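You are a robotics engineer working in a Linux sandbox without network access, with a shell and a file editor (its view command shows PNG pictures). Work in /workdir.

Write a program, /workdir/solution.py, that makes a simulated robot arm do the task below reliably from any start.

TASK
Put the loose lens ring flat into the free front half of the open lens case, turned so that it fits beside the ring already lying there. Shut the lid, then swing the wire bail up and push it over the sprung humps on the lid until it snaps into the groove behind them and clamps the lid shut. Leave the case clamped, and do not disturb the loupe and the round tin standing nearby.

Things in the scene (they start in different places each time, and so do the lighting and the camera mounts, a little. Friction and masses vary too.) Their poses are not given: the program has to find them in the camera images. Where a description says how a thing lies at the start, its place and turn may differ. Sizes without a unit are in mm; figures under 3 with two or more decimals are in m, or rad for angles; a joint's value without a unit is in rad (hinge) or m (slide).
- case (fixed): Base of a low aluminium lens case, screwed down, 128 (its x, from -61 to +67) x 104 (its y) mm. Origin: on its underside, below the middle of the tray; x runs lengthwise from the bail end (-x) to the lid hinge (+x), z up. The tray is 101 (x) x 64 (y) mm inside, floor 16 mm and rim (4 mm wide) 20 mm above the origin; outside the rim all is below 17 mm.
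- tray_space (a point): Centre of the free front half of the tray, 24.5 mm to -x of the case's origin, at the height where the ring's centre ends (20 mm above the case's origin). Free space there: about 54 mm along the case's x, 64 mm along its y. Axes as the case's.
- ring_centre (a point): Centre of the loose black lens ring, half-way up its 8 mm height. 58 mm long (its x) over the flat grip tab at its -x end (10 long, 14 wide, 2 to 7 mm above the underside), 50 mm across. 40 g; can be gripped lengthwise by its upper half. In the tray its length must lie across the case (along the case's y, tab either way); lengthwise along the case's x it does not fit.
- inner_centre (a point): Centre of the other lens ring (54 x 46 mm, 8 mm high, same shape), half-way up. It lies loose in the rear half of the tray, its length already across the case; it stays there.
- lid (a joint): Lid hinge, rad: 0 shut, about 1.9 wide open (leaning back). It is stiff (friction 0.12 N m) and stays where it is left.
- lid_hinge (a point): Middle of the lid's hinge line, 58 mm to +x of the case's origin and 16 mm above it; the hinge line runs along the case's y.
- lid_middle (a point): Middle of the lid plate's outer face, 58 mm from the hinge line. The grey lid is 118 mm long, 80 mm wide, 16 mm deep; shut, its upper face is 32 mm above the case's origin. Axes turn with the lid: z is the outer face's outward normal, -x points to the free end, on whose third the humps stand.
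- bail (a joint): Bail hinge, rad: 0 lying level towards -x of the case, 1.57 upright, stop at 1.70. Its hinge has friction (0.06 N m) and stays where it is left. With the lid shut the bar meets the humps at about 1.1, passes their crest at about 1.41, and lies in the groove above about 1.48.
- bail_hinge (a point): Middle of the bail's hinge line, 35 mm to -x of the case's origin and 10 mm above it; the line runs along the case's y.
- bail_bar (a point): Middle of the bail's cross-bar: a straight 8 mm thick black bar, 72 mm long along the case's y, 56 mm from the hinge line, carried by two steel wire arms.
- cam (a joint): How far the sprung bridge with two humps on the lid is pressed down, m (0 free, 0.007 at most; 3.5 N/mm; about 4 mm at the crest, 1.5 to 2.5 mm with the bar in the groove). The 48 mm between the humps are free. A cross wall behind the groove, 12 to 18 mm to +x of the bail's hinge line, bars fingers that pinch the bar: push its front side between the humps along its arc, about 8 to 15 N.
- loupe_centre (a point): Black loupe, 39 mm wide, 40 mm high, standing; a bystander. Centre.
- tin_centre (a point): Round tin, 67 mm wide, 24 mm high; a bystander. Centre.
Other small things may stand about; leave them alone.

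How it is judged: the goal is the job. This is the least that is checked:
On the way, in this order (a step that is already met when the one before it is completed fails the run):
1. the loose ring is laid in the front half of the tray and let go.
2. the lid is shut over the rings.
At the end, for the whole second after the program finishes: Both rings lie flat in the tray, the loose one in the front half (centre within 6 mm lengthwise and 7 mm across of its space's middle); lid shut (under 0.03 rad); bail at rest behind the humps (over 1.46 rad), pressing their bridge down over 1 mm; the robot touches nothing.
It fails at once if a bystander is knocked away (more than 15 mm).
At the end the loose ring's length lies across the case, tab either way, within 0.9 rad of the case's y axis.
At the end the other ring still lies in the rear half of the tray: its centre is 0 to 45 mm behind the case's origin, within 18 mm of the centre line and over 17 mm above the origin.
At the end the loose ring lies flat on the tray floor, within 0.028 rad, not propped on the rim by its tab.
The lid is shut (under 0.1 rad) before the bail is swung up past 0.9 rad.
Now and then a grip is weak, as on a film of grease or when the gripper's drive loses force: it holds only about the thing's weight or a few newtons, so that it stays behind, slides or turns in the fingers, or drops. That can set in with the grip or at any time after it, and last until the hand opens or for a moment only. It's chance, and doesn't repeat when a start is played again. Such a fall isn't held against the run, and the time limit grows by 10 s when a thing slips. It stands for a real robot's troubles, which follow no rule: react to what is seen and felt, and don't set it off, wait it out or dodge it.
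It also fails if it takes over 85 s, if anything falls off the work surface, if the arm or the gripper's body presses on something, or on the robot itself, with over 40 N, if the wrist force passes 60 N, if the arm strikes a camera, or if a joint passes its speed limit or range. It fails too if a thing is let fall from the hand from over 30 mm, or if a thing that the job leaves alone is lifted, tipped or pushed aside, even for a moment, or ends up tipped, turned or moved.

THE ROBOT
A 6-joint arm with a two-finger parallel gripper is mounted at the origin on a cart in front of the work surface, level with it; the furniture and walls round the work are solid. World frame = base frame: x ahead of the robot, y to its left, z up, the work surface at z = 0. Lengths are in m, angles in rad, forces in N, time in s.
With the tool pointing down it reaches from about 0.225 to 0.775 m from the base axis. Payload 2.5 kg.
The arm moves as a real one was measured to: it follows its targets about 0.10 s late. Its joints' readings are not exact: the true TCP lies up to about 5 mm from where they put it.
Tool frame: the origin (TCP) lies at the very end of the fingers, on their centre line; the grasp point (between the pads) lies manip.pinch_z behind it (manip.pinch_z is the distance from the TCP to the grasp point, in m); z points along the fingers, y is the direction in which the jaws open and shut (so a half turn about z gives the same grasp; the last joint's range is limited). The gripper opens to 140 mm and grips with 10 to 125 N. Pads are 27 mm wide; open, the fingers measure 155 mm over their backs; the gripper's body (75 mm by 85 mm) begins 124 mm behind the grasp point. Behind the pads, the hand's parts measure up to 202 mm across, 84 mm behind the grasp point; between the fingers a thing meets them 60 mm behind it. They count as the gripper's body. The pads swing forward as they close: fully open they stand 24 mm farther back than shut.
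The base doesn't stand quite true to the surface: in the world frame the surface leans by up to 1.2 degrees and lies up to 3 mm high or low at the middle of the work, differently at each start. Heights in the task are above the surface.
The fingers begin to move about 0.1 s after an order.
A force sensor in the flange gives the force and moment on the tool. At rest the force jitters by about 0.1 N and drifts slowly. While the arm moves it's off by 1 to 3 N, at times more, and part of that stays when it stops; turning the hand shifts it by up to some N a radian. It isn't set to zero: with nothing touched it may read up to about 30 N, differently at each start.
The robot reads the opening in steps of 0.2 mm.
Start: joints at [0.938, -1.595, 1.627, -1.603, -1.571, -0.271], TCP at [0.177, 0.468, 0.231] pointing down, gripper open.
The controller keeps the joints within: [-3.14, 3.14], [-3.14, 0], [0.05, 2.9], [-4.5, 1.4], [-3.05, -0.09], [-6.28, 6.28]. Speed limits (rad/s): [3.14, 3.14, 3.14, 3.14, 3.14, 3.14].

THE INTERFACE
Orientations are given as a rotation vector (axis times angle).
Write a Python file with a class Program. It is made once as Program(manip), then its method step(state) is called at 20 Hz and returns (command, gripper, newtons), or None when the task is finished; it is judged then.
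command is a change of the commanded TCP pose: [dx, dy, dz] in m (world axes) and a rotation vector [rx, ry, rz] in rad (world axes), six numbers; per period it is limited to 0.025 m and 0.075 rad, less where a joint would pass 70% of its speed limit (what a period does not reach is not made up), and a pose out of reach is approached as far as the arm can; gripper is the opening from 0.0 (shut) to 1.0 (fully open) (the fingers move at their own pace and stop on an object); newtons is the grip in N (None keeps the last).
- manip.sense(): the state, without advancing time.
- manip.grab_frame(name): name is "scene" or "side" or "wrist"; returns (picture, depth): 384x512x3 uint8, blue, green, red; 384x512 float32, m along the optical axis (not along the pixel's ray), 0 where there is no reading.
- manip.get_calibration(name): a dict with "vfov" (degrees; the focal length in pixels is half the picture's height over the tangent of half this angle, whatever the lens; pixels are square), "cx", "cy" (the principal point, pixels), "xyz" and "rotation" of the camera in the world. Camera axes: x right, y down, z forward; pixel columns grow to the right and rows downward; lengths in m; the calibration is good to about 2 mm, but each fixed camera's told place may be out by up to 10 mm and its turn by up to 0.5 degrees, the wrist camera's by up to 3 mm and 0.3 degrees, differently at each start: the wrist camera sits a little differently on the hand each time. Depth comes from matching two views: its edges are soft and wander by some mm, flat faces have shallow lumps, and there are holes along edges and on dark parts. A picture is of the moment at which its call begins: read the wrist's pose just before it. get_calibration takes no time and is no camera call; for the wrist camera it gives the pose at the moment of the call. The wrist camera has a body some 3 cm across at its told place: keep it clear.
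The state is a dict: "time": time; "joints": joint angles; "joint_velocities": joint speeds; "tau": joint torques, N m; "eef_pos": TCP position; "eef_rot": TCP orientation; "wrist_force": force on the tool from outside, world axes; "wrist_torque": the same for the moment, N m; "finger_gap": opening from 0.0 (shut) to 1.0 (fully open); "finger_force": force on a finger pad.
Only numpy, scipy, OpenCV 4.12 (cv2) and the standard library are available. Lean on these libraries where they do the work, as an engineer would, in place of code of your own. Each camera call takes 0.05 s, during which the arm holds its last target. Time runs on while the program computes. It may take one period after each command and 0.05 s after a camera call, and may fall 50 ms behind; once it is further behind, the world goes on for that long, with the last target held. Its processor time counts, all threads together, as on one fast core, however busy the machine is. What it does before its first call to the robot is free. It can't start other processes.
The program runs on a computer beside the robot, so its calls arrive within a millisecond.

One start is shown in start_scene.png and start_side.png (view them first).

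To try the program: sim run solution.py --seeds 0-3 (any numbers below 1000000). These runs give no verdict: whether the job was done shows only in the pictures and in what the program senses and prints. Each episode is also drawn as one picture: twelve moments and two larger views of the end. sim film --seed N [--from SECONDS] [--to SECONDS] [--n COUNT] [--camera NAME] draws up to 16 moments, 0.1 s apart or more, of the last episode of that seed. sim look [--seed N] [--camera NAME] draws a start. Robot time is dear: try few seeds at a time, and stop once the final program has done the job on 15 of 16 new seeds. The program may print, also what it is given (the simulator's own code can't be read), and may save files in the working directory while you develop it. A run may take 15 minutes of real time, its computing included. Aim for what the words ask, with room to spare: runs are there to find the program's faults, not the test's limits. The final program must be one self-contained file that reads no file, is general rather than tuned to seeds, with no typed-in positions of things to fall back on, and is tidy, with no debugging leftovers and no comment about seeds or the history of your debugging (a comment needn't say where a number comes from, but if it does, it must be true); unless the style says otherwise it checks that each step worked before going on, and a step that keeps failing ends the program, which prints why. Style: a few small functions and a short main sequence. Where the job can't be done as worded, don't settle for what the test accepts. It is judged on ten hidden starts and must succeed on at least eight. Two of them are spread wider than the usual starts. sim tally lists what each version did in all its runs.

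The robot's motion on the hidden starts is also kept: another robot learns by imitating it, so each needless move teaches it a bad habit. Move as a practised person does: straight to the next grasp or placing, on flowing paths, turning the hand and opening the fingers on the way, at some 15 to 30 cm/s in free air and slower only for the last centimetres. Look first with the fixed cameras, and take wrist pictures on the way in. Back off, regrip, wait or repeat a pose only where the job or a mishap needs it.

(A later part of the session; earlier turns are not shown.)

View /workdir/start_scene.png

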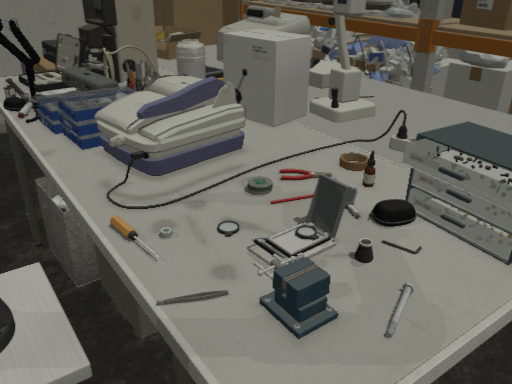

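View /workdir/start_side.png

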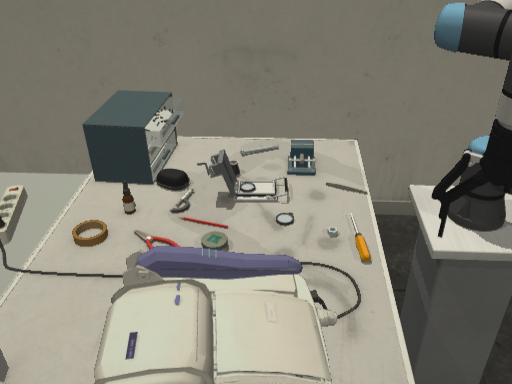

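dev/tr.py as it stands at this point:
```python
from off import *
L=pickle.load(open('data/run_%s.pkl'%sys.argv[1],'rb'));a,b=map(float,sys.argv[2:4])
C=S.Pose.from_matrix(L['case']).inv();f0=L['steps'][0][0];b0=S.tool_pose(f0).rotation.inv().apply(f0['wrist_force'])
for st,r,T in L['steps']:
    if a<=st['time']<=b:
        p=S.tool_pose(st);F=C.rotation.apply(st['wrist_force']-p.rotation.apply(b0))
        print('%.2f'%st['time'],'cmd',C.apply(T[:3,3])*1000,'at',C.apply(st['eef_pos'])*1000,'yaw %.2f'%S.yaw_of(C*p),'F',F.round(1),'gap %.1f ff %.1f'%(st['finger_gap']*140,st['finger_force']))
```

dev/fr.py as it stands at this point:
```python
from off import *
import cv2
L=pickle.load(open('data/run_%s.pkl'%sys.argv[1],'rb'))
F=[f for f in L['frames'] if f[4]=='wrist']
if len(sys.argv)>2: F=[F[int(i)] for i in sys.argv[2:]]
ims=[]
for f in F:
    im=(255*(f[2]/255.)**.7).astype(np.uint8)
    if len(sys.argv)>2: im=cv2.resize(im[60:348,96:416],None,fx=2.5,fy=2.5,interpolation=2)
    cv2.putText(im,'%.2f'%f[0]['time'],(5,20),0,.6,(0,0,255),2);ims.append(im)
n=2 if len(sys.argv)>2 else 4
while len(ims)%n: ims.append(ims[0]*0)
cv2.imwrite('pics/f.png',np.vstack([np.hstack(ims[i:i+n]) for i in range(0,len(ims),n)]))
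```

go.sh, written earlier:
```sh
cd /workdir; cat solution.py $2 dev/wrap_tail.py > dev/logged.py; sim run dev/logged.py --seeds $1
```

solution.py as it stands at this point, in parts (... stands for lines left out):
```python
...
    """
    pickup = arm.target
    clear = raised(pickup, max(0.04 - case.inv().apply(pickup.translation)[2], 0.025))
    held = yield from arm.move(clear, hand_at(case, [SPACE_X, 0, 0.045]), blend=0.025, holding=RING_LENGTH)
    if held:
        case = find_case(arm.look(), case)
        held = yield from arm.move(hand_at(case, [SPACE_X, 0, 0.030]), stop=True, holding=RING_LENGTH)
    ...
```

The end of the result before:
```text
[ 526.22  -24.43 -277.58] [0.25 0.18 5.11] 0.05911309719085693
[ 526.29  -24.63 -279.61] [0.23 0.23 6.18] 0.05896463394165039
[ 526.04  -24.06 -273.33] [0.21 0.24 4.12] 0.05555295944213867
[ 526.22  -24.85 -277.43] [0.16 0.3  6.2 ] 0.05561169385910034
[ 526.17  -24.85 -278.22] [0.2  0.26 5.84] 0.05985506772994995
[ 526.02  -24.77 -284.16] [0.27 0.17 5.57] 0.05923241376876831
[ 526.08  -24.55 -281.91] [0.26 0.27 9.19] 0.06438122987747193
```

```bash
cd /workdir; python3 - <<'E'
s=open('solution.py').read()
s=s.replace('''    held = yield from arm.move(clear, hand_at(case, [SPACE_X, 0, 0.045]), blend=0.025, holding=RING_LENGTH)
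''','''    held = yield from arm.move(clear, holding=RING_LENGTH)
    if held:
        held = yield from arm.move(hand_at(case, [SPACE_X, 0, 0.040]), blend=0.05, holding=RING_LENGTH)
''')
open('solution.py','w').write(s)
E
bash dev/go.sh 0-0; python3 dev/tr.py 45377 4.3 20
```

```text
seed 0: ran (18.25 s, 0.05 s of it while the program computed)
  peaks (forces smoothed over 0.04 s; joint_speed as a share of its limit): {'wrist_N': 33.05, 'joint_speed': 0.37}
  printed:
    0.00     survey_case ['0.530', '-0.032', '-0.262']
    0.00     survey_ring ['0.511', '0.161']
    1.65     find_mount_error [-2.03  0.17 -1.74]
    1.65     find_ring P[512.66 159.94   3.31] yaw 1.710 n [ 0.15 -1.04]
    1.65 > pick_ring
    2.40     find_ring P[514.58 160.02   2.86] yaw 1.745 n [-0.05 -1.87]
    3.40 > place_ring
    4.30     find_case P[526.44 -24.44   0.95] yaw -0.282 n [ 0.04 -1.66]
    4.85     find_case P[526.12 -24.65   1.33] yaw -0.288 n [-0.06 -1.67]
    4.85     ring_placement in case P[-23.03  -0.34  17.21] yaw -0.000 n [-0.56 -0.71] held [-0.08 -4.35  0.48] gap 56.0
    5.40     move cut short {'speed': 0.03, 'stop': True, 'limit': 6.0} gap 56.0
    5.65 > seek_ring
    5.90     find_ring P[505.04 -14.45  17.17] yaw 1.274 n [-0.03 -1.28]
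    5.90     is_seated True P[-23.17   4.05  15.68] yaw 1.562 n [-0.08  0.38]
    5.90     find_bail_angle 0.078
    5.90 > shut_lid
    5.90     find_lid_angle 1.679
    9.50     move cut short {'speed': 0.03, 'stop': True, 'limit': 6.0} gap 0.0
    9.70     find_lid_angle 0.018
    9.70 > raise_bail
    11.60     move cut short {'speed': 0.1, 'blend': 0.005, 'stop': True, 'limit': 20.0, 'holding': 0.008} gap 5.5
    12.55     find_bail_angle 0.674
    The bail still stands at 0.67 rad.
    12.55 > raise_bail
    14.40 > push_bail
    16.90     find_bail_angle 1.551
    Done: ring in the tray, lid shut, bail clamped.
    log 45377
seed 0 drawn, picture: /workdir/pics/film_11_0.png
1 run
4.30 cmd [-26.25  21.64  38.66] at [-32.93  52.98  42.06] yaw 0.17 F [-2.1  7.9 -0.4] gap 56.0 ff 30.1
4.40 cmd [-25.54  14.11  35.5 ] at [-28.54  34.67  41.14] yaw 0.13 F [-3.6  9.2 -0.2] gap 56.0 ff 30.1
4.45 cmd [-24.97   8.04  32.95] at [-27.18  27.83  39.93] yaw 0.11 F [-1.9  9.6 -0.8] gap 56.0 ff 30.1
4.50 cmd [-24.54   3.48  31.04] at [-26.11  20.3   37.68] yaw 0.08 F [-2.1  8.2 -1. ] gap 56.0 ff 30.1
4.55 cmd [-24.26   0.51  29.79] at [-25.45  13.43  35.06] yaw 0.06 F [-1.8  9.4 -1.6] gap 56.0 ff 30.1
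4.60 cmd [-24.2  -0.2  29.5] at [-24.99   7.78  32.74] yaw 0.04 F [-1.9  8.8 -0.9] gap 56.0 ff 30.1
4.65 cmd [-24.23   0.14  29.64] at [-24.66   3.63  31.01] yaw 0.02 F [-1.7  8.  -1.5] gap 56.0 ff 30.1
4.70 cmd [-24.23   0.14  29.64] at [-24.42   1.26  30.05] yaw 0.01 F [-2.4  8.  -0.6] gap 56.0 ff 30.1
4.75 cmd [-24.23   0.14  29.64] at [-24.37   0.38  29.67] yaw 0.01 F [-2.1  8.4 -0.5] gap 56.0 ff 30.1
4.80 cmd [-24.23   0.14  29.64] at [-24.31   0.16  29.6 ] yaw 0.01 F [-2.2  9.1 -1. ] gap 56.0 ff 30.1
4.85 cmd [-23.72  -0.03  26.83] at [-24.28   0.13  29.59] yaw 0.01 F [-2.1  8.9 -0.9] gap 56.0 ff 30.1
4.95 cmd [-23.09  -0.23  23.39] at [-24.22   0.15  29.46] yaw 0.01 F [-2.5  9.3 -0.1] gap 56.0 ff 30.1
5.00 cmd [-23.07  -0.26  21.89] at [-23.86   0.06  28.2 ] yaw 0.00 F [-2.3  8.8  0.1] gap 56.0 ff 30.1
5.05 cmd [-23.06  -0.29  20.39] at [-23.43  -0.11  25.83] yaw 0.00 F [-1.9  9.  -0.7] gap 56.0 ff 30.1
5.10 cmd [-23.05  -0.31  18.89] at [-23.26  -0.19  23.54] yaw 0.00 F [-2.7  9.1 -1.3] gap 56.0 ff 30.1
5.15 cmd [-23.03  -0.34  17.39] at [-23.18  -0.23  21.71] yaw 0.00 F [-3.   8.5 -1.2] gap 56.0 ff 30.1
5.20 cmd [-23.03  -0.34  17.21] at [-23.14  -0.27  20.07] yaw 0.00 F [-2.3  8.5 -0.8] gap 56.0 ff 30.1
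5.25 cmd [-23.1   -0.29  18.62] at [-23.1   -0.29  18.62] yaw 0.00 F [-7.7  9.  22.9] gap 56.2 ff 44.7
5.30 cmd [-23.1   -0.29  18.62] at [-22.96  -0.24  18.55] yaw 0.00 F [-15.    7.8  27.9] gap 56.2 ff 45.8
5.35 cmd [-23.1   -0.29  18.62] at [-23.05  -0.24  18.74] yaw 0.00 F [-7.6  8.7 10.1] gap 56.2 ff 36.0
5.40 cmd [-23.1   -0.29  18.62] at [-23.09  -0.25  18.79] yaw 0.00 F [-5.5  9.   4.9] gap 56.0 ff 33.4
5.45 cmd [-23.1   -0.29  18.62] at [-23.09  -0.26  18.8 ] yaw 0.00 F [-4.8  8.9  4.7] gap 56.0 ff 33.0
5.50 cmd [-23.1   -0.29  18.62] at [-23.08  -0.25  18.81] yaw 0.00 F [-4.5  8.8  4.2] gap 56.0 ff 32.9
5.55 cmd [-23.1   -0.29  18.62] at [-23.08  -0.27  18.72] yaw 0.00 F [-2.1  9.1  0.4] gap 65.9 ff 0.0
5.60 cmd [-23.1   -0.29  18.62] at [-23.1   -0.28  18.66] yaw 0.00 F [-2.2  8.8 -0.2] gap 71.9 ff 0.0
5.65 cmd [-23.12  -0.24  21.62] at [-23.1   -0.29  18.63] yaw 0.00 F [-2.4  9.2  0.1] gap 72.1 ff 0.0
5.70 cmd [-23.14  -0.14  27.62] at [-23.2   -0.28  18.75] yaw 0.00 F [-2.3  9.1 -0.9] gap 72.1 ff 0.0
5.75 cmd [-23.17  -0.02  35.1 ] at [-23.38  -0.27  20.15] yaw 0.00 F [-1.8  9.  -1.4] gap 72.1 ff 0.0
5.80 cmd [-23.17  -0.04  45.56] at [-23.51  -0.21  23.87] yaw 0.00 F [-2.   9.3 -1.6] gap 72.1 ff 0.0
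5.85 cmd [-23.15  -0.12  55.7 ] at [-23.48  -0.17  29.85] yaw -0.00 F [-1.7  9.1 -2.2] gap 72.1 ff 0.0
5.90 cmd [-22.36  -0.19  65.05] at [-23.43  -0.09  38.07] yaw 0.00 F [-1.9  7.7 -0.1] gap 72.1 ff 0.0
6.00 cmd [-20.83  -0.22  73.51] at [-22.65  -0.1   53.39] yaw 0.00 F [-1.4 10.3 -0.4] gap 72.1 ff 0.0
6.05 cmd [-18.55  -0.24  80.96] at [-22.75  -0.13  59.36] yaw 0.01 F [-2.8  9.1 -1.2] gap 72.1 ff 0.0
6.10 cmd [-15.54  -0.22  87.3 ] at [-21.77  -0.17  66.95] yaw 0.03 F [-2.7  9.8  0.1] gap 62.1 ff 0.0
6.15 cmd [-12.34  -0.2   93.3 ] at [-19.92  -0.2   74.73] yaw 0.06 F [-3.2  9.1  0.7] gap 49.6 ff 0.0
6.20 cmd [-9.14 -0.18 99.31] at [-17.44  -0.21  81.88] yaw 0.10 F [-2.9  8.3  0.4] gap 37.1 ff 0.0
6.25 cmd [ -5.94  -0.16 105.31] at [-14.57  -0.21  88.36] yaw 0.15 F [-3.8  7.5  0.1] gap 24.6 ff 0.0
6.30 cmd [ -2.75  -0.14 111.32] at [-11.52  -0.19  94.5 ] yaw 0.21 F [-4.   6.2 -0.2] gap 12.1 ff 0.0
6.35 cmd [  0.45  -0.12 117.32] at [ -8.39  -0.18 100.53] yaw 0.27 F [-3.5  6.8  0.6] gap 1.3 ff 0.0
6.40 cmd [  3.65  -0.1  123.33] at [ -5.22  -0.16 106.53] yaw 0.32 F [-3.6  6.8 -1.1] gap 0.0 ff 0.0
6.45 cmd [  6.85  -0.08 129.33] at [ -2.03  -0.13 112.53] yaw 0.38 F [-3.6  7.  -0.7] gap 0.0 ff 0.0
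6.50 cmd [ 10.05  -0.06 135.34] at [  1.16  -0.1  118.53] yaw 0.44 F [-4.6  5.2 -1. ] gap 0.0 ff 0.0
6.55 cmd [ 12.93  -0.04 140.73] at [  4.36  -0.09 124.53] yaw 0.50 F [-4.5  4.2 -0.8] gap 0.0 ff 0.0
6.60 cmd [ 15.35  -0.03 145.27] at [  7.55  -0.06 130.51] yaw 0.56 F [-3.4  4.3 -0.5] gap 0.0 ff 0.0
6.65 cmd [ 19.77  -0.02 148.  ] at [ 10.62  -0.05 136.22] yaw 0.61 F [-1.9  4.8 -0.4] gap 0.0 ff 0.0
6.70 cmd [ 26.19  -0.02 148.85] at [ 13.49  -0.03 141.26] yaw 0.66 F [-2.   5.   1.1] gap 0.0 ff 0.0
6.75 cmd [ 33.07  -0.02 149.24] at [ 17.11   0.   145.19] yaw 0.71 F [-4.   4.   0.9] gap 0.0 ff 0.0
6.80 cmd [ 39.95  -0.01 149.63] at [ 22.13   0.03 147.64] yaw 0.77 F [-4.3  3.4  0. ] gap 0.0 ff 0.0
6.85 cmd [ 46.83  -0.01 150.02] at [ 28.15   0.02 148.83] yaw 0.82 F [-2.1  3.8  1.3] gap 0.0 ff 0.0
6.90 cmd [ 53.71  -0.01 150.41] at [ 34.69   0.01 149.43] yaw 0.88 F [-3.7  2.6  2.2] gap 0.0 ff 0.0
6.95 cmd [ 60.59  -0.01 150.81] at [ 41.43  -0.   149.84] yaw 0.94 F [-3.4  2.5  0.6] gap 0.0 ff 0.0
7.00 cmd [ 67.47  -0.01 151.2 ] at [ 48.25  -0.01 150.21] yaw 0.99 F [-2.8  2.5  0.1] gap 0.0 ff 0.0
7.05 cmd [ 74.35  -0.01 151.59] at [ 55.11  -0.01 150.58] yaw 1.05 F [-2.3  1.3  0.7] gap 0.0 ff 0.0
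7.10 cmd [ 81.23  -0.01 151.98] at [ 61.99  -0.01 150.96] yaw 1.11 F [-2.1  2.3  0.7] gap 0.0 ff 0.0
7.15 cmd [ 88.11  -0.01 152.38] at [ 68.87  -0.02 151.35] yaw 1.17 F [-1.6  2.   1.3] gap 0.0 ff 0.0
7.20 cmd [ 94.99  -0.   152.77] at [ 75.75  -0.01 151.73] yaw 1.23 F [-2.2  1.2  0. ] gap 0.0 ff 0.0
7.25 cmd [101.2   -0.   153.12] at [ 82.63  -0.01 152.13] yaw 1.28 F [-2.   0.7 -1.5] gap 0.0 ff 0.0
7.30 cmd [106.45  -0.   153.42] at [ 89.48  -0.01 152.51] yaw 1.34 F [-0.9  0.1 -0.7] gap 0.0 ff 0.0
7.35 cmd [110.96  -0.   150.98] at [ 96.01  -0.02 152.87] yaw 1.40 F [0.5 0.4 0.8] gap 0.0 ff 0.0
7.40 cmd [114.45  -0.   146.14] at [101.92  -0.03 153.05] yaw 1.45 F [-0.5  0.1  1.7] gap 0.0 ff 0.0
7.45 cmd [116.64   0.   139.5 ] at [107.2   -0.03 152.11] yaw 1.49 F [-0.3  0.5  0.9] gap 0.0 ff 0.0
7.50 cmd [117.33   0.   132.03] at [111.47  -0.03 149.13] yaw 1.53 F [0.4 0.  1.6] gap 0.0 ff 0.0
7.55 cmd [116.57   0.   125.29] at [114.59  -0.05 144.1 ] yaw 1.55 F [1.4 0.2 0.7] gap 0.0 ff 0.0
7.60 cmd [113.36   0.   120.28] at [116.28  -0.05 137.56] yaw 1.57 F [ 1.3 -0.3 -0.4] gap 0.0 ff 0.0
7.65 cmd [108.04   0.   117.39] at [116.5   -0.06 130.79] yaw 1.58 F [ 1.1 -1.3 -0.6] gap 0.0 ff 0.0
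7.70 cmd [101.41   0.   117.21] at [114.79  -0.08 124.67] yaw 1.58 F [ 1.5 -0.2 -1.8] gap 0.0 ff 0.0
7.75 cmd [ 93.82   0.   119.13] at [111.05  -0.11 120.21] yaw 1.58 F [ 1.  -0.6 -1.2] gap 0.0 ff 0.0
7.80 cmd [ 85.99   0.   120.69] at [105.64  -0.14 118.02] yaw 1.58 F [ 1.4  0.  -1.4] gap 0.0 ff 0.0
7.85 cmd [ 78.96   0.   121.84] at [ 99.21  -0.1  118.16] yaw 1.57 F [ 3.4 -0.7  1.5] gap -0.0 ff 1.4
7.90 cmd [ 71.53   0.   122.46] at [ 92.32  -0.1  119.68] yaw 1.57 F [2.5 0.2 2.5] gap -0.0 ff 1.1
7.95 cmd [ 63.82   0.   122.54] at [ 85.1   -0.09 121.1 ] yaw 1.57 F [ 1.7 -0.8  2.2] gap -0.0 ff 0.9
8.00 cmd [ 55.94   0.   122.05] at [ 77.79  -0.1  122.11] yaw 1.57 F [ 1.8 -1.3  1.9] gap -0.0 ff 1.0
8.05 cmd [ 48.94   0.   121.31] at [ 70.3   -0.09 122.63] yaw 1.57 F [ 2.  -0.2  1.1] gap -0.0 ff 0.9
8.10 cmd [ 41.68   0.   119.9 ] at [ 62.62  -0.08 122.6 ] yaw 1.57 F [ 1.9 -0.5  2.3] gap -0.0 ff 0.9
8.15 cmd [ 34.29   0.   117.87] at [ 55.14  -0.08 122.11] yaw 1.57 F [ 1.  -1.9  1.8] gap -0.0 ff 0.8
8.20 cmd [ 26.89   0.   115.23] at [ 47.84  -0.09 121.14] yaw 1.57 F [ 0.7 -0.9  2.3] gap -0.0 ff 0.8
8.25 cmd [ 20.4   0.  112.6] at [ 40.52  -0.09 119.58] yaw 1.57 F [ 1.8 -1.7  2.1] gap -0.0 ff 0.7
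8.30 cmd [ 13.82   0.   109.25] at [ 33.17  -0.08 117.42] yaw 1.57 F [ 1.7 -1.1  1.7] gap -0.0 ff 0.7
8.35 cmd [  7.3    0.   105.26] at [ 26.13  -0.08 114.9 ] yaw 1.57 F [ 0.5 -2.5  2.1] gap -0.0 ff 0.6
8.40 cmd [  0.93   0.   100.68] at [ 19.42  -0.09 111.95] yaw 1.57 F [ 0.8 -1.4  2.3] gap -0.0 ff 0.6
8.45 cmd [-5.19  0.   95.54] at [ 12.83  -0.09 108.42] yaw 1.57 F [-0.1 -1.2  2.1] gap -0.0 ff 0.5
8.50 cmd [-10.45   0.    90.74] at [  6.36  -0.07 104.29] yaw 1.57 F [ 0.6 -0.4  1.4] gap -0.0 ff 0.5
8.55 cmd [-15.5    0.    85.24] at [ 0.07 -0.06 99.63] yaw 1.57 F [ 0.4 -1.2  0.8] gap -0.0 ff 0.4
8.60 cmd [-20.26   0.    79.18] at [-5.76 -0.07 94.73] yaw 1.57 F [ 1.1 -1.9  0.3] gap -0.0 ff 0.4
8.65 cmd [-24.65   0.    72.62] at [-11.08  -0.08  89.56] yaw 1.57 F [ 1.  -2.9  0.1] gap -0.0 ff 0.3
8.70 cmd [-28.31   0.    66.61] at [-16.08  -0.07  83.91] yaw 1.57 F [ 0.4 -1.7  1.5] gap -0.0 ff 0.3
8.75 cmd [-31.6    0.    59.99] at [-20.75  -0.06  77.79] yaw 1.57 F [ 1.1 -0.3  0.6] gap -0.0 ff 0.3
8.80 cmd [-34.46   0.    52.88] at [-24.93  -0.04  71.56] yaw 1.57 F [ 1.  -0.4 -0.1] gap -0.0 ff 0.2
8.85 cmd [-36.84   0.    45.4 ] at [-28.55  -0.03  65.18] yaw 1.57 F [-0.5 -0.7 -0.2] gap -0.0 ff 0.2
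8.90 cmd [-38.28   0.    40.76] at [-31.74  -0.03  58.42] yaw 1.57 F [ 0.4 -1.8  0.2] gap -0.0 ff 0.2
8.95 cmd [-38.76   0.    38.97] at [-34.55  -0.    51.39] yaw 1.57 F [-1.1 -2.1 -0.9] gap -0.0 ff 0.1
9.00 cmd [-39.11   0.    37.51] at [-36.84   0.04  45.36] yaw 1.57 F [-0.2 -1.3 -0.6] gap -0.0 ff 0.0
9.05 cmd [-39.47   0.    36.05] at [-38.24   0.03  41.4 ] yaw 1.57 F [-0.5 -1.4 -1. ] gap -0.0 ff 0.0
9.10 cmd [-39.82   0.    34.59] at [-38.88   0.02  39.02] yaw 1.57 F [-0.1 -0.7 -0.5] gap -0.0 ff 0.0
9.15 cmd [-40.17   0.    33.14] at [-39.24   0.01  37.29] yaw 1.57 F [ 0.7 -0.3  0.1] gap -0.0 ff 0.0
9.20 cmd [-40.53   0.    31.68] at [-39.57   0.    35.77] yaw 1.57 F [ 0.7 -1.  -0. ] gap -0.0 ff 0.0
9.25 cmd [-40.58   0.    31.47] at [-39.91   0.01  34.29] yaw 1.57 F [ 0.3 -0.6  0.4] gap -0.0 ff 0.0
9.30 cmd [-40.58   0.    31.47] at [-40.19  -0.    32.95] yaw 1.57 F [ 0.2 -0.6  2.9] gap 0.0 ff 2.3
9.35 cmd [-40.11  -0.02  32.49] at [-40.11  -0.02  32.49] yaw 1.57 F [-5.2 -0.2 19.4] gap 0.0 ff 9.8
9.40 cmd [-40.11  -0.02  32.49] at [-40.08  -0.02  32.5 ] yaw 1.57 F [-5.9 -0.3 18.7] gap 0.0 ff 9.4
9.45 cmd [-40.11  -0.02  32.49] at [-40.05  -0.01  32.71] yaw 1.57 F [-4.5 -0.4 11.4] gap 0.0 ff 5.7
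9.50 cmd [-41.54  -0.02  35.13] at [-40.06  -0.02  32.8 ] yaw 1.57 F [-3.6 -0.6  8.1] gap 0.0 ff 4.2
9.55 cmd [-44.39  -0.01  40.41] at [-40.19  -0.03  32.93] yaw 1.57 F [-0.4 -0.4  3.4] gap 0.0 ff 2.1
9.60 cmd [-48.6   -0.01  48.17] at [-41.04  -0.07  34.03] yaw 1.57 F [ 1.8 -1.  -0.7] gap 0.0 ff 0.0
9.65 cmd [-51.86  -0.    54.2 ] at [-43.09  -0.07  37.23] yaw 1.57 F [ 1.9 -1.5 -1.4] gap 0.0 ff 0.0
9.70 cmd [-57.33   0.05  58.2 ] at [-46.1   -0.06  42.74] yaw 1.57 F [ 0.8 -0.3 -1. ] gap 0.0 ff 0.0
9.80 cmd [-64.56   0.15  59.77] at [-50.8    0.02  52.68] yaw 1.57 F [ 1.5 -0.3  0.1] gap 0.0 ff 0.0
9.85 cmd [-72.8    0.29  58.51] at [-54.32  -0.01  55.54] yaw 1.57 F [ 1.7 -0.5  0.6] gap 0.0 ff 0.0
9.90 cmd [-80.26   0.43  54.36] at [-59.64   0.04  57.93] yaw 1.57 F [ 0.6 -0.3  0.6] gap 10.0 ff 0.0
9.95 cmd [-85.99   0.55  51.17] at [-66.44   0.15  58.51] yaw 1.57 F [ 0.4 -0.4  0.9] gap 20.8 ff 0.0
10.00 cmd [-90.22   0.58  45.37] at [-73.83   0.31  56.7 ] yaw 1.57 F [-0.3  0.3 -0.3] gap 22.0 ff 0.0
10.05 cmd [-92.22   0.51  37.58] at [-80.57   0.46  53.62] yaw 1.57 F [-0.8  0.7  0.4] gap 22.0 ff 0.0
10.10 cmd [-91.61   0.37  29.84] at [-85.78   0.56  49.23] yaw 1.57 F [ 0.1 -0.2  1.6] gap 22.0 ff 0.0
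10.15 cmd [-91.17   0.26  24.09] at [-89.23   0.58  43.1 ] yaw 1.57 F [-0.9  0.6  0. ] gap 22.0 ff 0.0
10.20 cmd [-91.1    0.21  21.09] at [-90.77   0.51  35.98] yaw 1.57 F [-1.  -0.2 -1.2] gap 22.0 ff 0.0
10.25 cmd [-91.04   0.16  18.09] at [-91.22   0.39  29.4 ] yaw 1.57 F [-1.  -0.6 -0.9] gap 22.0 ff 0.0
10.30 cmd [-90.97   0.11  15.1 ] at [-91.34   0.28  24.45] yaw 1.57 F [ 0.6 -0.8 -0.1] gap 22.0 ff 0.0
10.35 cmd [-90.91   0.06  12.1 ] at [-91.24   0.21  20.75] yaw 1.57 F [ 0.4 -1.3 -0.6] gap 22.0 ff 0.0
10.40 cmd [-90.84   0.01   9.1 ] at [-91.1    0.15  17.54] yaw 1.57 F [-0.1 -0.   0.1] gap 22.0 ff 0.0
10.45 cmd [-90.83   0.     8.38] at [-90.98   0.1   14.49] yaw 1.57 F [-0.1  0.2 -0.5] gap 22.0 ff 0.0
10.50 cmd [-90.83   0.     8.38] at [-90.95   0.05  11.59] yaw 1.57 F [ 0.4 -0.5 -0. ] gap 22.0 ff 0.0
10.55 cmd [-90.83   0.     8.38] at [-90.95   0.02   9.7 ] yaw 1.57 F [ 0.4 -0.5 -0.3] gap 22.0 ff 0.0
10.60 cmd [-90.83   0.     8.38] at [-91.     0.     8.77] yaw 1.57 F [ 0.8 -0.5  0.1] gap 22.0 ff 0.0
10.65 cmd [-90.83   0.     8.38] at [-90.95  -0.     8.46] yaw 1.57 F [ 0.7 -0.5  0.3] gap 22.0 ff 0.0
10.70 cmd [-90.83   0.     8.38] at [-90.89   0.     8.39] yaw 1.57 F [ 0.8 -0.4  0.2] gap 22.0 ff 0.0
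10.75 cmd [-90.83   0.     8.38] at [-90.86   0.     8.37] yaw 1.57 F [ 0.2 -0.5  0.2] gap 22.0 ff 0.0
10.80 cmd [-90.83   0.     8.38] at [-90.84   0.01   8.37] yaw 1.57 F [ 0.4 -0.5  0.1] gap 12.1 ff 0.0
10.85 cmd [-90.83   0.     8.38] at [-91.12   0.02   8.26] yaw 1.57 F [-1.4 -0.7  1. ] gap 5.5 ff 33.8
10.90 cmd [-90.42  -0.    11.35] at [-91.1    0.02   8.27] yaw 1.57 F [-1.6 -0.2  1.2] gap 5.5 ff 33.8
10.95 cmd [-89.69   0.    15.72] at [-91.15   0.02   8.4 ] yaw 1.57 F [-0.1 -0.4 -2. ] gap 5.5 ff 33.6
11.00 cmd [-88.62   0.    19.96] at [-91.07   0.03   9.72] yaw 1.57 F [ 0.1 -0.3 -4. ] gap 5.5 ff 33.5
11.05 cmd [-87.22  -0.    24.07] at [-90.77   0.04  12.55] yaw 1.57 F [-0.3 -0.  -5.4] gap 5.5 ff 33.3
11.10 cmd [-85.52  -0.    28.04] at [-90.14   0.06  16.2 ] yaw 1.57 F [-1.4 -1.4 -6.8] gap 5.5 ff 33.1
11.15 cmd [-83.52  -0.    31.86] at [-89.13   0.08  20.15] yaw 1.57 F [-4.  -0.4 -6.2] gap 5.5 ff 33.0
11.20 cmd [-81.23  -0.    35.51] at [-87.85   0.1   24.09] yaw 1.57 F [-6.4  0.3 -5.3] gap 5.5 ff 32.9
11.25 cmd [-78.68   0.    38.97] at [-86.3    0.12  27.94] yaw 1.57 F [-8.1  0.  -3. ] gap 5.5 ff 32.9
11.30 cmd [-75.86   0.    42.22] at [-84.51   0.15  31.63] yaw 1.57 F [-11.1  -0.7  -0.8] gap 5.5 ff 32.9
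11.35 cmd [-72.81  -0.    45.25] at [-82.48   0.19  35.15] yaw 1.57 F [-15.3  -0.1   2.3] gap 5.5 ff 33.0
11.40 cmd [-69.53  -0.    48.03] at [-80.23   0.23  38.49] yaw 1.57 F [-19.1  -0.3   6.5] gap 5.5 ff 33.3
11.45 cmd [-77.76   0.26  41.64] at [-77.76   0.26  41.64] yaw 1.57 F [-25.   -0.4  12.2] gap 5.5 ff 33.7
11.50 cmd [-77.76   0.26  41.64] at [-75.5    0.28  44.24] yaw 1.57 F [-28.2   0.1  21.8] gap 5.5 ff 34.3
11.55 cmd [-77.76   0.26  41.64] at [-76.45   0.31  43.64] yaw 1.57 F [-18.7  -0.3  14.7] gap 5.5 ff 33.6
11.60 cmd [-77.76   0.26  41.64] at [-77.87   0.31  42.28] yaw 1.57 F [-11.8  -1.    9. ] gap 5.5 ff 33.1
11.65 cmd [-77.76   0.26  41.64] at [-78.33   0.3   41.78] yaw 1.57 F [-9.5 -0.8  8.7] gap 5.5 ff 33.0
11.70 cmd [-77.76   0.26  41.64] at [-78.47   0.3   41.61] yaw 1.57 F [-8.9 -1.   8.2] gap 5.5 ff 33.0
11.75 cmd [-77.76   0.26  41.64] at [-78.06   0.3   41.63] yaw 1.57 F [ 1.2 -0.9  0.1] gap 14.4 ff 0.0
11.80 cmd [-77.76   0.26  41.64] at [-77.78   0.28  41.68] yaw 1.57 F [ 0.8 -0.4  0.1] gap 15.9 ff 0.0
11.85 cmd [-77.76   0.25  44.64] at [-77.75   0.27  41.67] yaw 1.57 F [ 0.5 -0.7 -0.1] gap 15.9 ff 0.0
11.90 cmd [-77.76   0.22  50.64] at [-77.86   0.26  41.78] yaw 1.57 F [ 1.1 -0.6 -1.2] gap 15.9 ff 0.0
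11.95 cmd [-77.76   0.19  59.64] at [-78.01   0.22  43.2 ] yaw 1.57 F [ 1.7 -0.6 -2.2] gap 15.9 ff 0.0
12.00 cmd [-77.76   0.15  71.64] at [-78.14   0.2   47.  ] yaw 1.57 F [ 1.  -1.1 -2.7] gap 15.9 ff 0.0
12.05 cmd [-77.76   0.11  83.96] at [-78.17   0.19  53.62] yaw 1.57 F [ 0.2 -0.3 -3.2] gap 15.9 ff 0.0
12.10 cmd [-77.76   0.07  94.38] at [-78.07   0.16  63.08] yaw 1.57 F [ 0.5 -0.7 -2.2] gap 15.9 ff 0.0
12.15 cmd [-77.76   0.04 102.87] at [-77.81   0.13  74.3 ] yaw 1.57 F [ 1.9 -0.4 -0.7] gap 15.9 ff 0.0
12.20 cmd [-77.76   0.02 109.39] at [-77.53   0.1   85.46] yaw 1.57 F [ 0.8 -1.1  1.8] gap 15.9 ff 0.0
12.25 cmd [-77.76   0.   113.82] at [-77.39   0.07  95.32] yaw 1.57 F [-0.1  0.7  0.6] gap 15.9 ff 0.0
12.30 cmd [-77.76  -0.   115.25] at [-77.35   0.04 103.38] yaw 1.57 F [-0.1 -0.2  0.3] gap 15.9 ff 0.0
12.35 cmd [-77.76   0.   115.  ] at [-77.34   0.02 109.41] yaw 1.57 F [0.5 0.2 0.9] gap 15.9 ff 0.0
12.40 cmd [-77.76   0.   115.  ] at [-77.34   0.02 113.06] yaw 1.57 F [-0.6 -0.5  0.3] gap 15.9 ff 0.0
12.45 cmd [-77.76   0.   115.  ] at [-77.43   0.01 114.53] yaw 1.57 F [-0.  -0.5  0.2] gap 15.9 ff 0.0
12.50 cmd [-77.76   0.   115.  ] at [-77.59   0.01 114.92] yaw 1.57 F [ 0.9 -0.2 -0.3] gap 15.9 ff 0.0
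12.55 cmd [-77.85   0.05 112.  ] at [-77.69   0.   115.  ] yaw 1.57 F [ 0.7 -0.3 -0.3] gap 15.9 ff 0.0
12.65 cmd [-78.04   0.16 106.01] at [-77.69   0.01 114.87] yaw 1.57 F [ 0.8 -0.2  0.5] gap 15.9 ff 0.0
12.70 cmd [-78.33   0.32  97.01] at [-77.63   0.08 113.4 ] yaw 1.57 F [ 0.5 -0.8  1.1] gap 15.9 ff 0.0
12.75 cmd [-78.58   0.47  89.07] at [-77.54   0.12 109.57] yaw 1.57 F [-0.5 -0.9  2.5] gap 21.6 ff 0.0
12.80 cmd [-78.77   0.57  83.12] at [-77.69   0.22 103.14] yaw 1.57 F [-0.1 -0.2  0.7] gap 22.0 ff 0.0
12.85 cmd [-78.85   0.53  74.18] at [-78.14   0.35  95.5 ] yaw 1.57 F [-0.5 -0.7 -0.1] gap 22.0 ff 0.0
12.90 cmd [-78.83   0.4   65.17] at [-78.5    0.47  88.28] yaw 1.57 F [-0.1 -0.6 -0.1] gap 22.0 ff 0.0
12.95 cmd [-78.81   0.3   58.12] at [-78.5    0.51  80.64] yaw 1.57 F [ 0.5 -1.3  1.2] gap 22.0 ff 0.0
13.00 cmd [-78.8    0.24  54.07] at [-78.59   0.47  72.25] yaw 1.57 F [ 0.9 -1.   0.1] gap 22.0 ff 0.0
13.05 cmd [-78.79   0.19  51.07] at [-78.82   0.38  64.36] yaw 1.57 F [ 0.7 -0.9 -0.9] gap 22.0 ff 0.0
13.10 cmd [-78.78   0.14  48.07] at [-79.02   0.29  58.29] yaw 1.57 F [ 0.3  0.3 -1.7] gap 22.0 ff 0.0
13.15 cmd [-78.76   0.1   45.07] at [-79.02   0.23  53.97] yaw 1.57 F [ 1.1 -0.6 -0.7] gap 22.0 ff 0.0
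13.20 cmd [-78.75   0.05  42.07] at [-78.92   0.18  50.57] yaw 1.57 F [ 0.3 -0.6  0.4] gap 22.0 ff 0.0
13.25 cmd [-78.74   0.    39.07] at [-78.83   0.14  47.47] yaw 1.57 F [ 0.1 -0.6 -0.3] gap 22.0 ff 0.0
13.30 cmd [-78.74   0.    38.97] at [-78.78   0.09  44.44] yaw 1.57 F [ 0.8 -0.8 -0.6] gap 22.0 ff 0.0
13.35 cmd [-78.74   0.    38.97] at [-78.81   0.04  41.58] yaw 1.57 F [ 0.6 -0.4 -0.3] gap 22.0 ff 0.0
13.40 cmd [-78.74   0.    38.97] at [-78.88   0.01  39.92] yaw 1.57 F [-0.1 -0.5 -0.7] gap 22.0 ff 0.0
13.45 cmd [-78.74   0.    38.97] at [-78.9    0.01  39.21] yaw 1.57 F [-0.5 -0.1  0.1] gap 22.0 ff 0.0
13.50 cmd [-78.74   0.    38.97] at [-78.84   0.    39.  ] yaw 1.57 F [-0.3 -0.3 -0.1] gap 22.0 ff 0.0
13.55 cmd [-78.74   0.    38.97] at [-78.79  -0.01  38.96] yaw 1.57 F [-0.3 -0.2 -0. ] gap 22.0 ff 0.0
13.60 cmd [-78.74   0.    38.97] at [-78.76  -0.01  38.96] yaw 1.57 F [-0.4 -0.4  0.1] gap 22.0 ff 0.0
13.65 cmd [-78.74   0.    38.97] at [-78.75   0.    38.96] yaw 1.57 F [-0.3 -0.1 -0. ] gap 12.1 ff 0.0
13.70 cmd [-78.74   0.    38.97] at [-78.83   0.02  38.96] yaw 1.57 F [-1.6 -0.4  2.3] gap 5.5 ff 33.6
13.75 cmd [-76.76   0.    41.22] at [-78.83   0.01  38.97] yaw 1.57 F [-1.7 -0.5  1.7] gap 5.5 ff 33.6
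13.80 cmd [-73.77   0.    44.34] at [-78.83   0.02  39.05] yaw 1.57 F [-1.8 -0.8 -1.4] gap 5.5 ff 33.4
13.85 cmd [-70.46   0.    47.27] at [-78.11   0.03  39.94] yaw 1.57 F [-2.5 -0.5 -2.1] gap 5.5 ff 33.3
13.90 cmd [-66.89  -0.    49.96] at [-76.35   0.04  41.94] yaw 1.57 F [-5.  -0.9 -2.8] gap 5.5 ff 33.2
13.95 cmd [-65.26  -0.    51.12] at [-73.94   0.06  44.39] yaw 1.57 F [-9.2 -0.9 -0.4] gap 5.5 ff 33.3
14.00 cmd [-65.26  -0.    51.12] at [-71.07   0.07  47.  ] yaw 1.57 F [-11.7   0.2   6.1] gap 5.5 ff 33.7
14.05 cmd [-65.26  -0.    51.12] at [-68.58   0.1   49.16] yaw 1.57 F [-13.6   0.1   9.3] gap 5.5 ff 33.9
14.10 cmd [-65.26  -0.    51.12] at [-67.29   0.1   50.19] yaw 1.57 F [-13.8  -0.3  10.4] gap 5.5 ff 33.9
14.15 cmd [-65.26  -0.    51.12] at [-66.84   0.1   50.56] yaw 1.57 F [-13.6   0.    9.1] gap 5.5 ff 33.8
14.20 cmd [-65.26  -0.    51.12] at [-66.72   0.11  50.65] yaw 1.57 F [-13.1  -0.4   8.5] gap 5.5 ff 33.7
14.25 cmd [-65.26  -0.    51.12] at [-66.67   0.11  50.68] yaw 1.57 F [-13.   -0.5   8.3] gap 5.5 ff 33.7
14.30 cmd [-65.26  -0.    51.12] at [-65.75   0.07  51.01] yaw 1.57 F [ 0.6 -0.2 -0. ] gap 14.6 ff 0.0
14.35 cmd [-65.26  -0.    51.12] at [-65.29   0.03  51.15] yaw 1.57 F [ 0.3 -0.7 -0.2] gap 15.9 ff 0.0
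14.40 cmd [-65.27   0.05  54.12] at [-65.26   0.01  51.14] yaw 1.57 F [ 0.3 -0.7 -0.5] gap 15.9 ff 0.0
14.45 cmd [-65.29   0.15  60.12] at [-65.36   0.01  51.26] yaw 1.57 F [ 0.  -0.8 -1.3] gap 15.9 ff 0.0
14.50 cmd [-65.32   0.25  66.33] at [-65.53   0.03  52.67] yaw 1.57 F [ 0.1  0.  -1.3] gap 15.9 ff 0.0
14.55 cmd [-67.92   0.34  70.98] at [-65.63   0.08  56.33] yaw 1.57 F [ 0.3 -0.6 -1.6] gap 15.9 ff 0.0
14.60 cmd [-72.59   0.42  73.48] at [-65.61   0.16  61.58] yaw 1.57 F [ 1.1 -0.2 -0.3] gap 15.9 ff 0.0
14.65 cmd [-78.4    0.46  73.2 ] at [-66.66   0.2   66.78] yaw 1.57 F [ 1.4 -0.8  0.3] gap 15.9 ff 0.0
14.70 cmd [-83.1    0.46  70.58] at [-69.61   0.28  70.6 ] yaw 1.57 F [ 1.4 -0.5  0.6] gap 6.1 ff 0.0
14.75 cmd [-86.43   0.4   65.29] at [-74.02   0.36  72.33] yaw 1.57 F [ 0.7 -0.9  1.2] gap 0.2 ff 0.0
14.80 cmd [-87.7    0.29  57.82] at [-78.74   0.43  71.65] yaw 1.57 F [ 0.  -0.7  1.9] gap 0.0 ff 0.0
14.85 cmd [-86.7    0.16  50.22] at [-82.76   0.44  68.45] yaw 1.57 F [-0.8 -0.6  0.8] gap 0.0 ff 0.0
14.90 cmd [-85.97   0.06  44.62] at [-85.35   0.4   62.94] yaw 1.57 F [-1.3 -1.2  0.3] gap 0.0 ff 0.0
14.95 cmd [-84.7    0.    41.97] at [-86.28   0.3   56.17] yaw 1.57 F [-0.7 -0.9 -0.4] gap 0.0 ff 0.0
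15.00 cmd [-83.19  -0.01  42.31] at [-86.27   0.18  49.79] yaw 1.57 F [-0.4 -1.1 -1.7] gap 0.0 ff 0.0
15.05 cmd [-81.71  -0.01  43.65] at [-85.7    0.09  45.24] yaw 1.57 F [-0.1 -1.4 -0.7] gap 0.0 ff 0.0
15.10 cmd [-80.23  -0.01  44.99] at [-84.61   0.05  43.21] yaw 1.57 F [-0.2  0.  -0.6] gap 0.0 ff 0.0
15.15 cmd [-78.74  -0.    46.33] at [-83.18   0.02  43.13] yaw 1.57 F [-0.9 -0.7 -0.7] gap 0.0 ff 0.0
15.20 cmd [-77.15  -0.    47.54] at [-81.57   0.    44.08] yaw 1.57 F [ 0.3 -0.9 -0.1] gap 0.0 ff 0.0
15.25 cmd [-75.49  -0.    48.65] at [-80.    -0.    45.28] yaw 1.57 F [ 0.3 -0.2 -0.2] gap 0.0 ff 0.0
15.30 cmd [-73.77  -0.    49.68] at [-78.41   0.    46.53] yaw 1.57 F [-0.1 -0.8 -0.8] gap -0.0 ff 0.7
15.35 cmd [-72.02  -0.    50.63] at [-76.96   0.01  47.62] yaw 1.57 F [-0.8 -0.9 -1.6] gap -0.0 ff 0.6
15.40 cmd [-70.22  -0.    51.51] at [-75.34   0.01  48.69] yaw 1.57 F [-1.6 -0.7 -0.2] gap -0.0 ff 0.8
15.45 cmd [-68.39  -0.    52.32] at [-73.64   0.03  49.72] yaw 1.57 F [-2.1  0.2  1.2] gap -0.0 ff 1.2
15.50 cmd [-66.56  -0.    53.13] at [-71.89   0.04  50.69] yaw 1.57 F [-3.1 -0.8  3. ] gap -0.0 ff 1.7
15.55 cmd [-64.69  -0.    53.84] at [-70.08   0.04  51.59] yaw 1.57 F [-2.6 -1.3  1.5] gap -0.0 ff 1.4
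15.60 cmd [-62.79  -0.    54.46] at [-68.24   0.04  52.42] yaw 1.57 F [-2.2 -0.8  2.7] gap -0.0 ff 1.5
15.65 cmd [-60.87  -0.    55.01] at [-66.38   0.05  53.21] yaw 1.57 F [-2.  -0.7  2.4] gap -0.0 ff 1.7
15.70 cmd [-58.92  -0.    55.48] at [-64.57   0.05  53.91] yaw 1.57 F [-4.8  0.1  5.2] gap -0.0 ff 2.6
15.75 cmd [-56.96  -0.    55.88] at [-62.78   0.06  54.53] yaw 1.57 F [-6.2 -0.4  7.1] gap -0.0 ff 3.5
15.80 cmd [-54.99  -0.    56.21] at [-60.95   0.07  55.1 ] yaw 1.57 F [-9.3 -0.   9.7] gap -0.0 ff 4.6
15.85 cmd [-53.01  -0.    56.46] at [-59.1    0.08  55.61] yaw 1.57 F [-11.7  -0.4  13.1] gap -0.0 ff 5.8
15.90 cmd [-51.01  -0.    56.64] at [-57.26   0.08  56.03] yaw 1.57 F [-12.5  -0.2  13.2] gap -0.0 ff 6.2
15.95 cmd [-49.02  -0.    56.82] at [-55.07   0.09  56.34] yaw 1.57 F [-1.8  0.2  1.4] gap -0.0 ff 1.0
16.00 cmd [-47.1   0.   57. ] at [-52.73   0.06  56.56] yaw 1.57 F [-1.3 -0.3  1.5] gap -0.0 ff 0.7
16.05 cmd [-47.1   0.   57. ] at [-50.73   0.04  56.7 ] yaw 1.57 F [-1.4 -0.8  1.2] gap -0.0 ff 0.8
16.10 cmd [-47.1   0.   57. ] at [-48.88   0.04  56.86] yaw 1.57 F [-0.6  0.   1.3] gap -0.0 ff 0.8
16.15 cmd [-47.1   0.   57. ] at [-47.84   0.03  56.97] yaw 1.57 F [-2.  -0.3  1.6] gap -0.0 ff 1.2
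16.20 cmd [-49.5  -0.   58.8] at [-47.48   0.03  56.95] yaw 1.57 F [-2.1 -0.5  1.6] gap -0.0 ff 1.2
16.25 cmd [-53.46  -0.    61.77] at [-47.55   0.02  57.02] yaw 1.57 F [-0.3 -0.5 -0.3] gap -0.0 ff 0.6
16.30 cmd [-56.37  -0.    67.54] at [-48.59  -0.06  57.88] yaw 1.57 F [ 1.5 -1.2 -1.3] gap -0.0 ff 0.0
16.35 cmd [-57.89  -0.    75.98] at [-51.2   -0.06  59.91] yaw 1.57 F [ 0.5 -1.3 -1.3] gap -0.0 ff 0.0
16.40 cmd [-57.42  -0.    86.67] at [-54.24  -0.02  63.85] yaw 1.57 F [-0.8 -1.6 -1.6] gap -0.0 ff 0.0
16.45 cmd [-56.04  -0.    96.58] at [-56.49   0.    70.22] yaw 1.57 F [-0.9 -1.4 -1.8] gap -0.0 ff 0.0
16.50 cmd [-54.92  -0.   104.57] at [-57.24   0.03  78.89] yaw 1.57 F [-0.2 -0.2 -0.7] gap -0.0 ff 0.0
16.55 cmd [-54.08   0.   110.58] at [-56.61   0.02  88.56] yaw 1.57 F [-0.6 -0.2 -0.1] gap -0.0 ff 0.0
16.60 cmd [-53.53   0.   114.5 ] at [-55.49   0.02  97.58] yaw 1.57 F [-0.  -0.9  0.7] gap -0.0 ff 0.0
16.65 cmd [-53.4    0.   115.44] at [-54.47   0.01 105.04] yaw 1.57 F [ 0.6 -0.6  0.9] gap -0.0 ff 0.0
16.70 cmd [-53.46   0.   115.  ] at [-53.71   0.   110.53] yaw 1.57 F [-0.4 -0.1  0.9] gap -0.0 ff 0.0
16.75 cmd [-53.46   0.   115.  ] at [-53.28  -0.   113.66] yaw 1.57 F [ 0.1 -0.3  0.9] gap -0.0 ff 0.0
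16.80 cmd [-53.46   0.   115.  ] at [-53.23  -0.   114.77] yaw 1.57 F [ 0.7 -0.4 -0.2] gap -0.0 ff 0.0
16.85 cmd [-53.46   0.   115.  ] at [-53.35  -0.   114.97] yaw 1.57 F [ 0.4 -0.4 -0.4] gap -0.0 ff 0.0
16.90 cmd [-53.46   0.   115.  ] at [-53.41  -0.   115.01] yaw 1.57 F [ 0.8 -0.4 -0.5] gap -0.0 ff 0.0
```

View /workdir/pics/film_11_0.png

```bash
cd /workdir; python3 dev/fr.py 45377 4 5 6 7
```

View /workdir/pics/f.png

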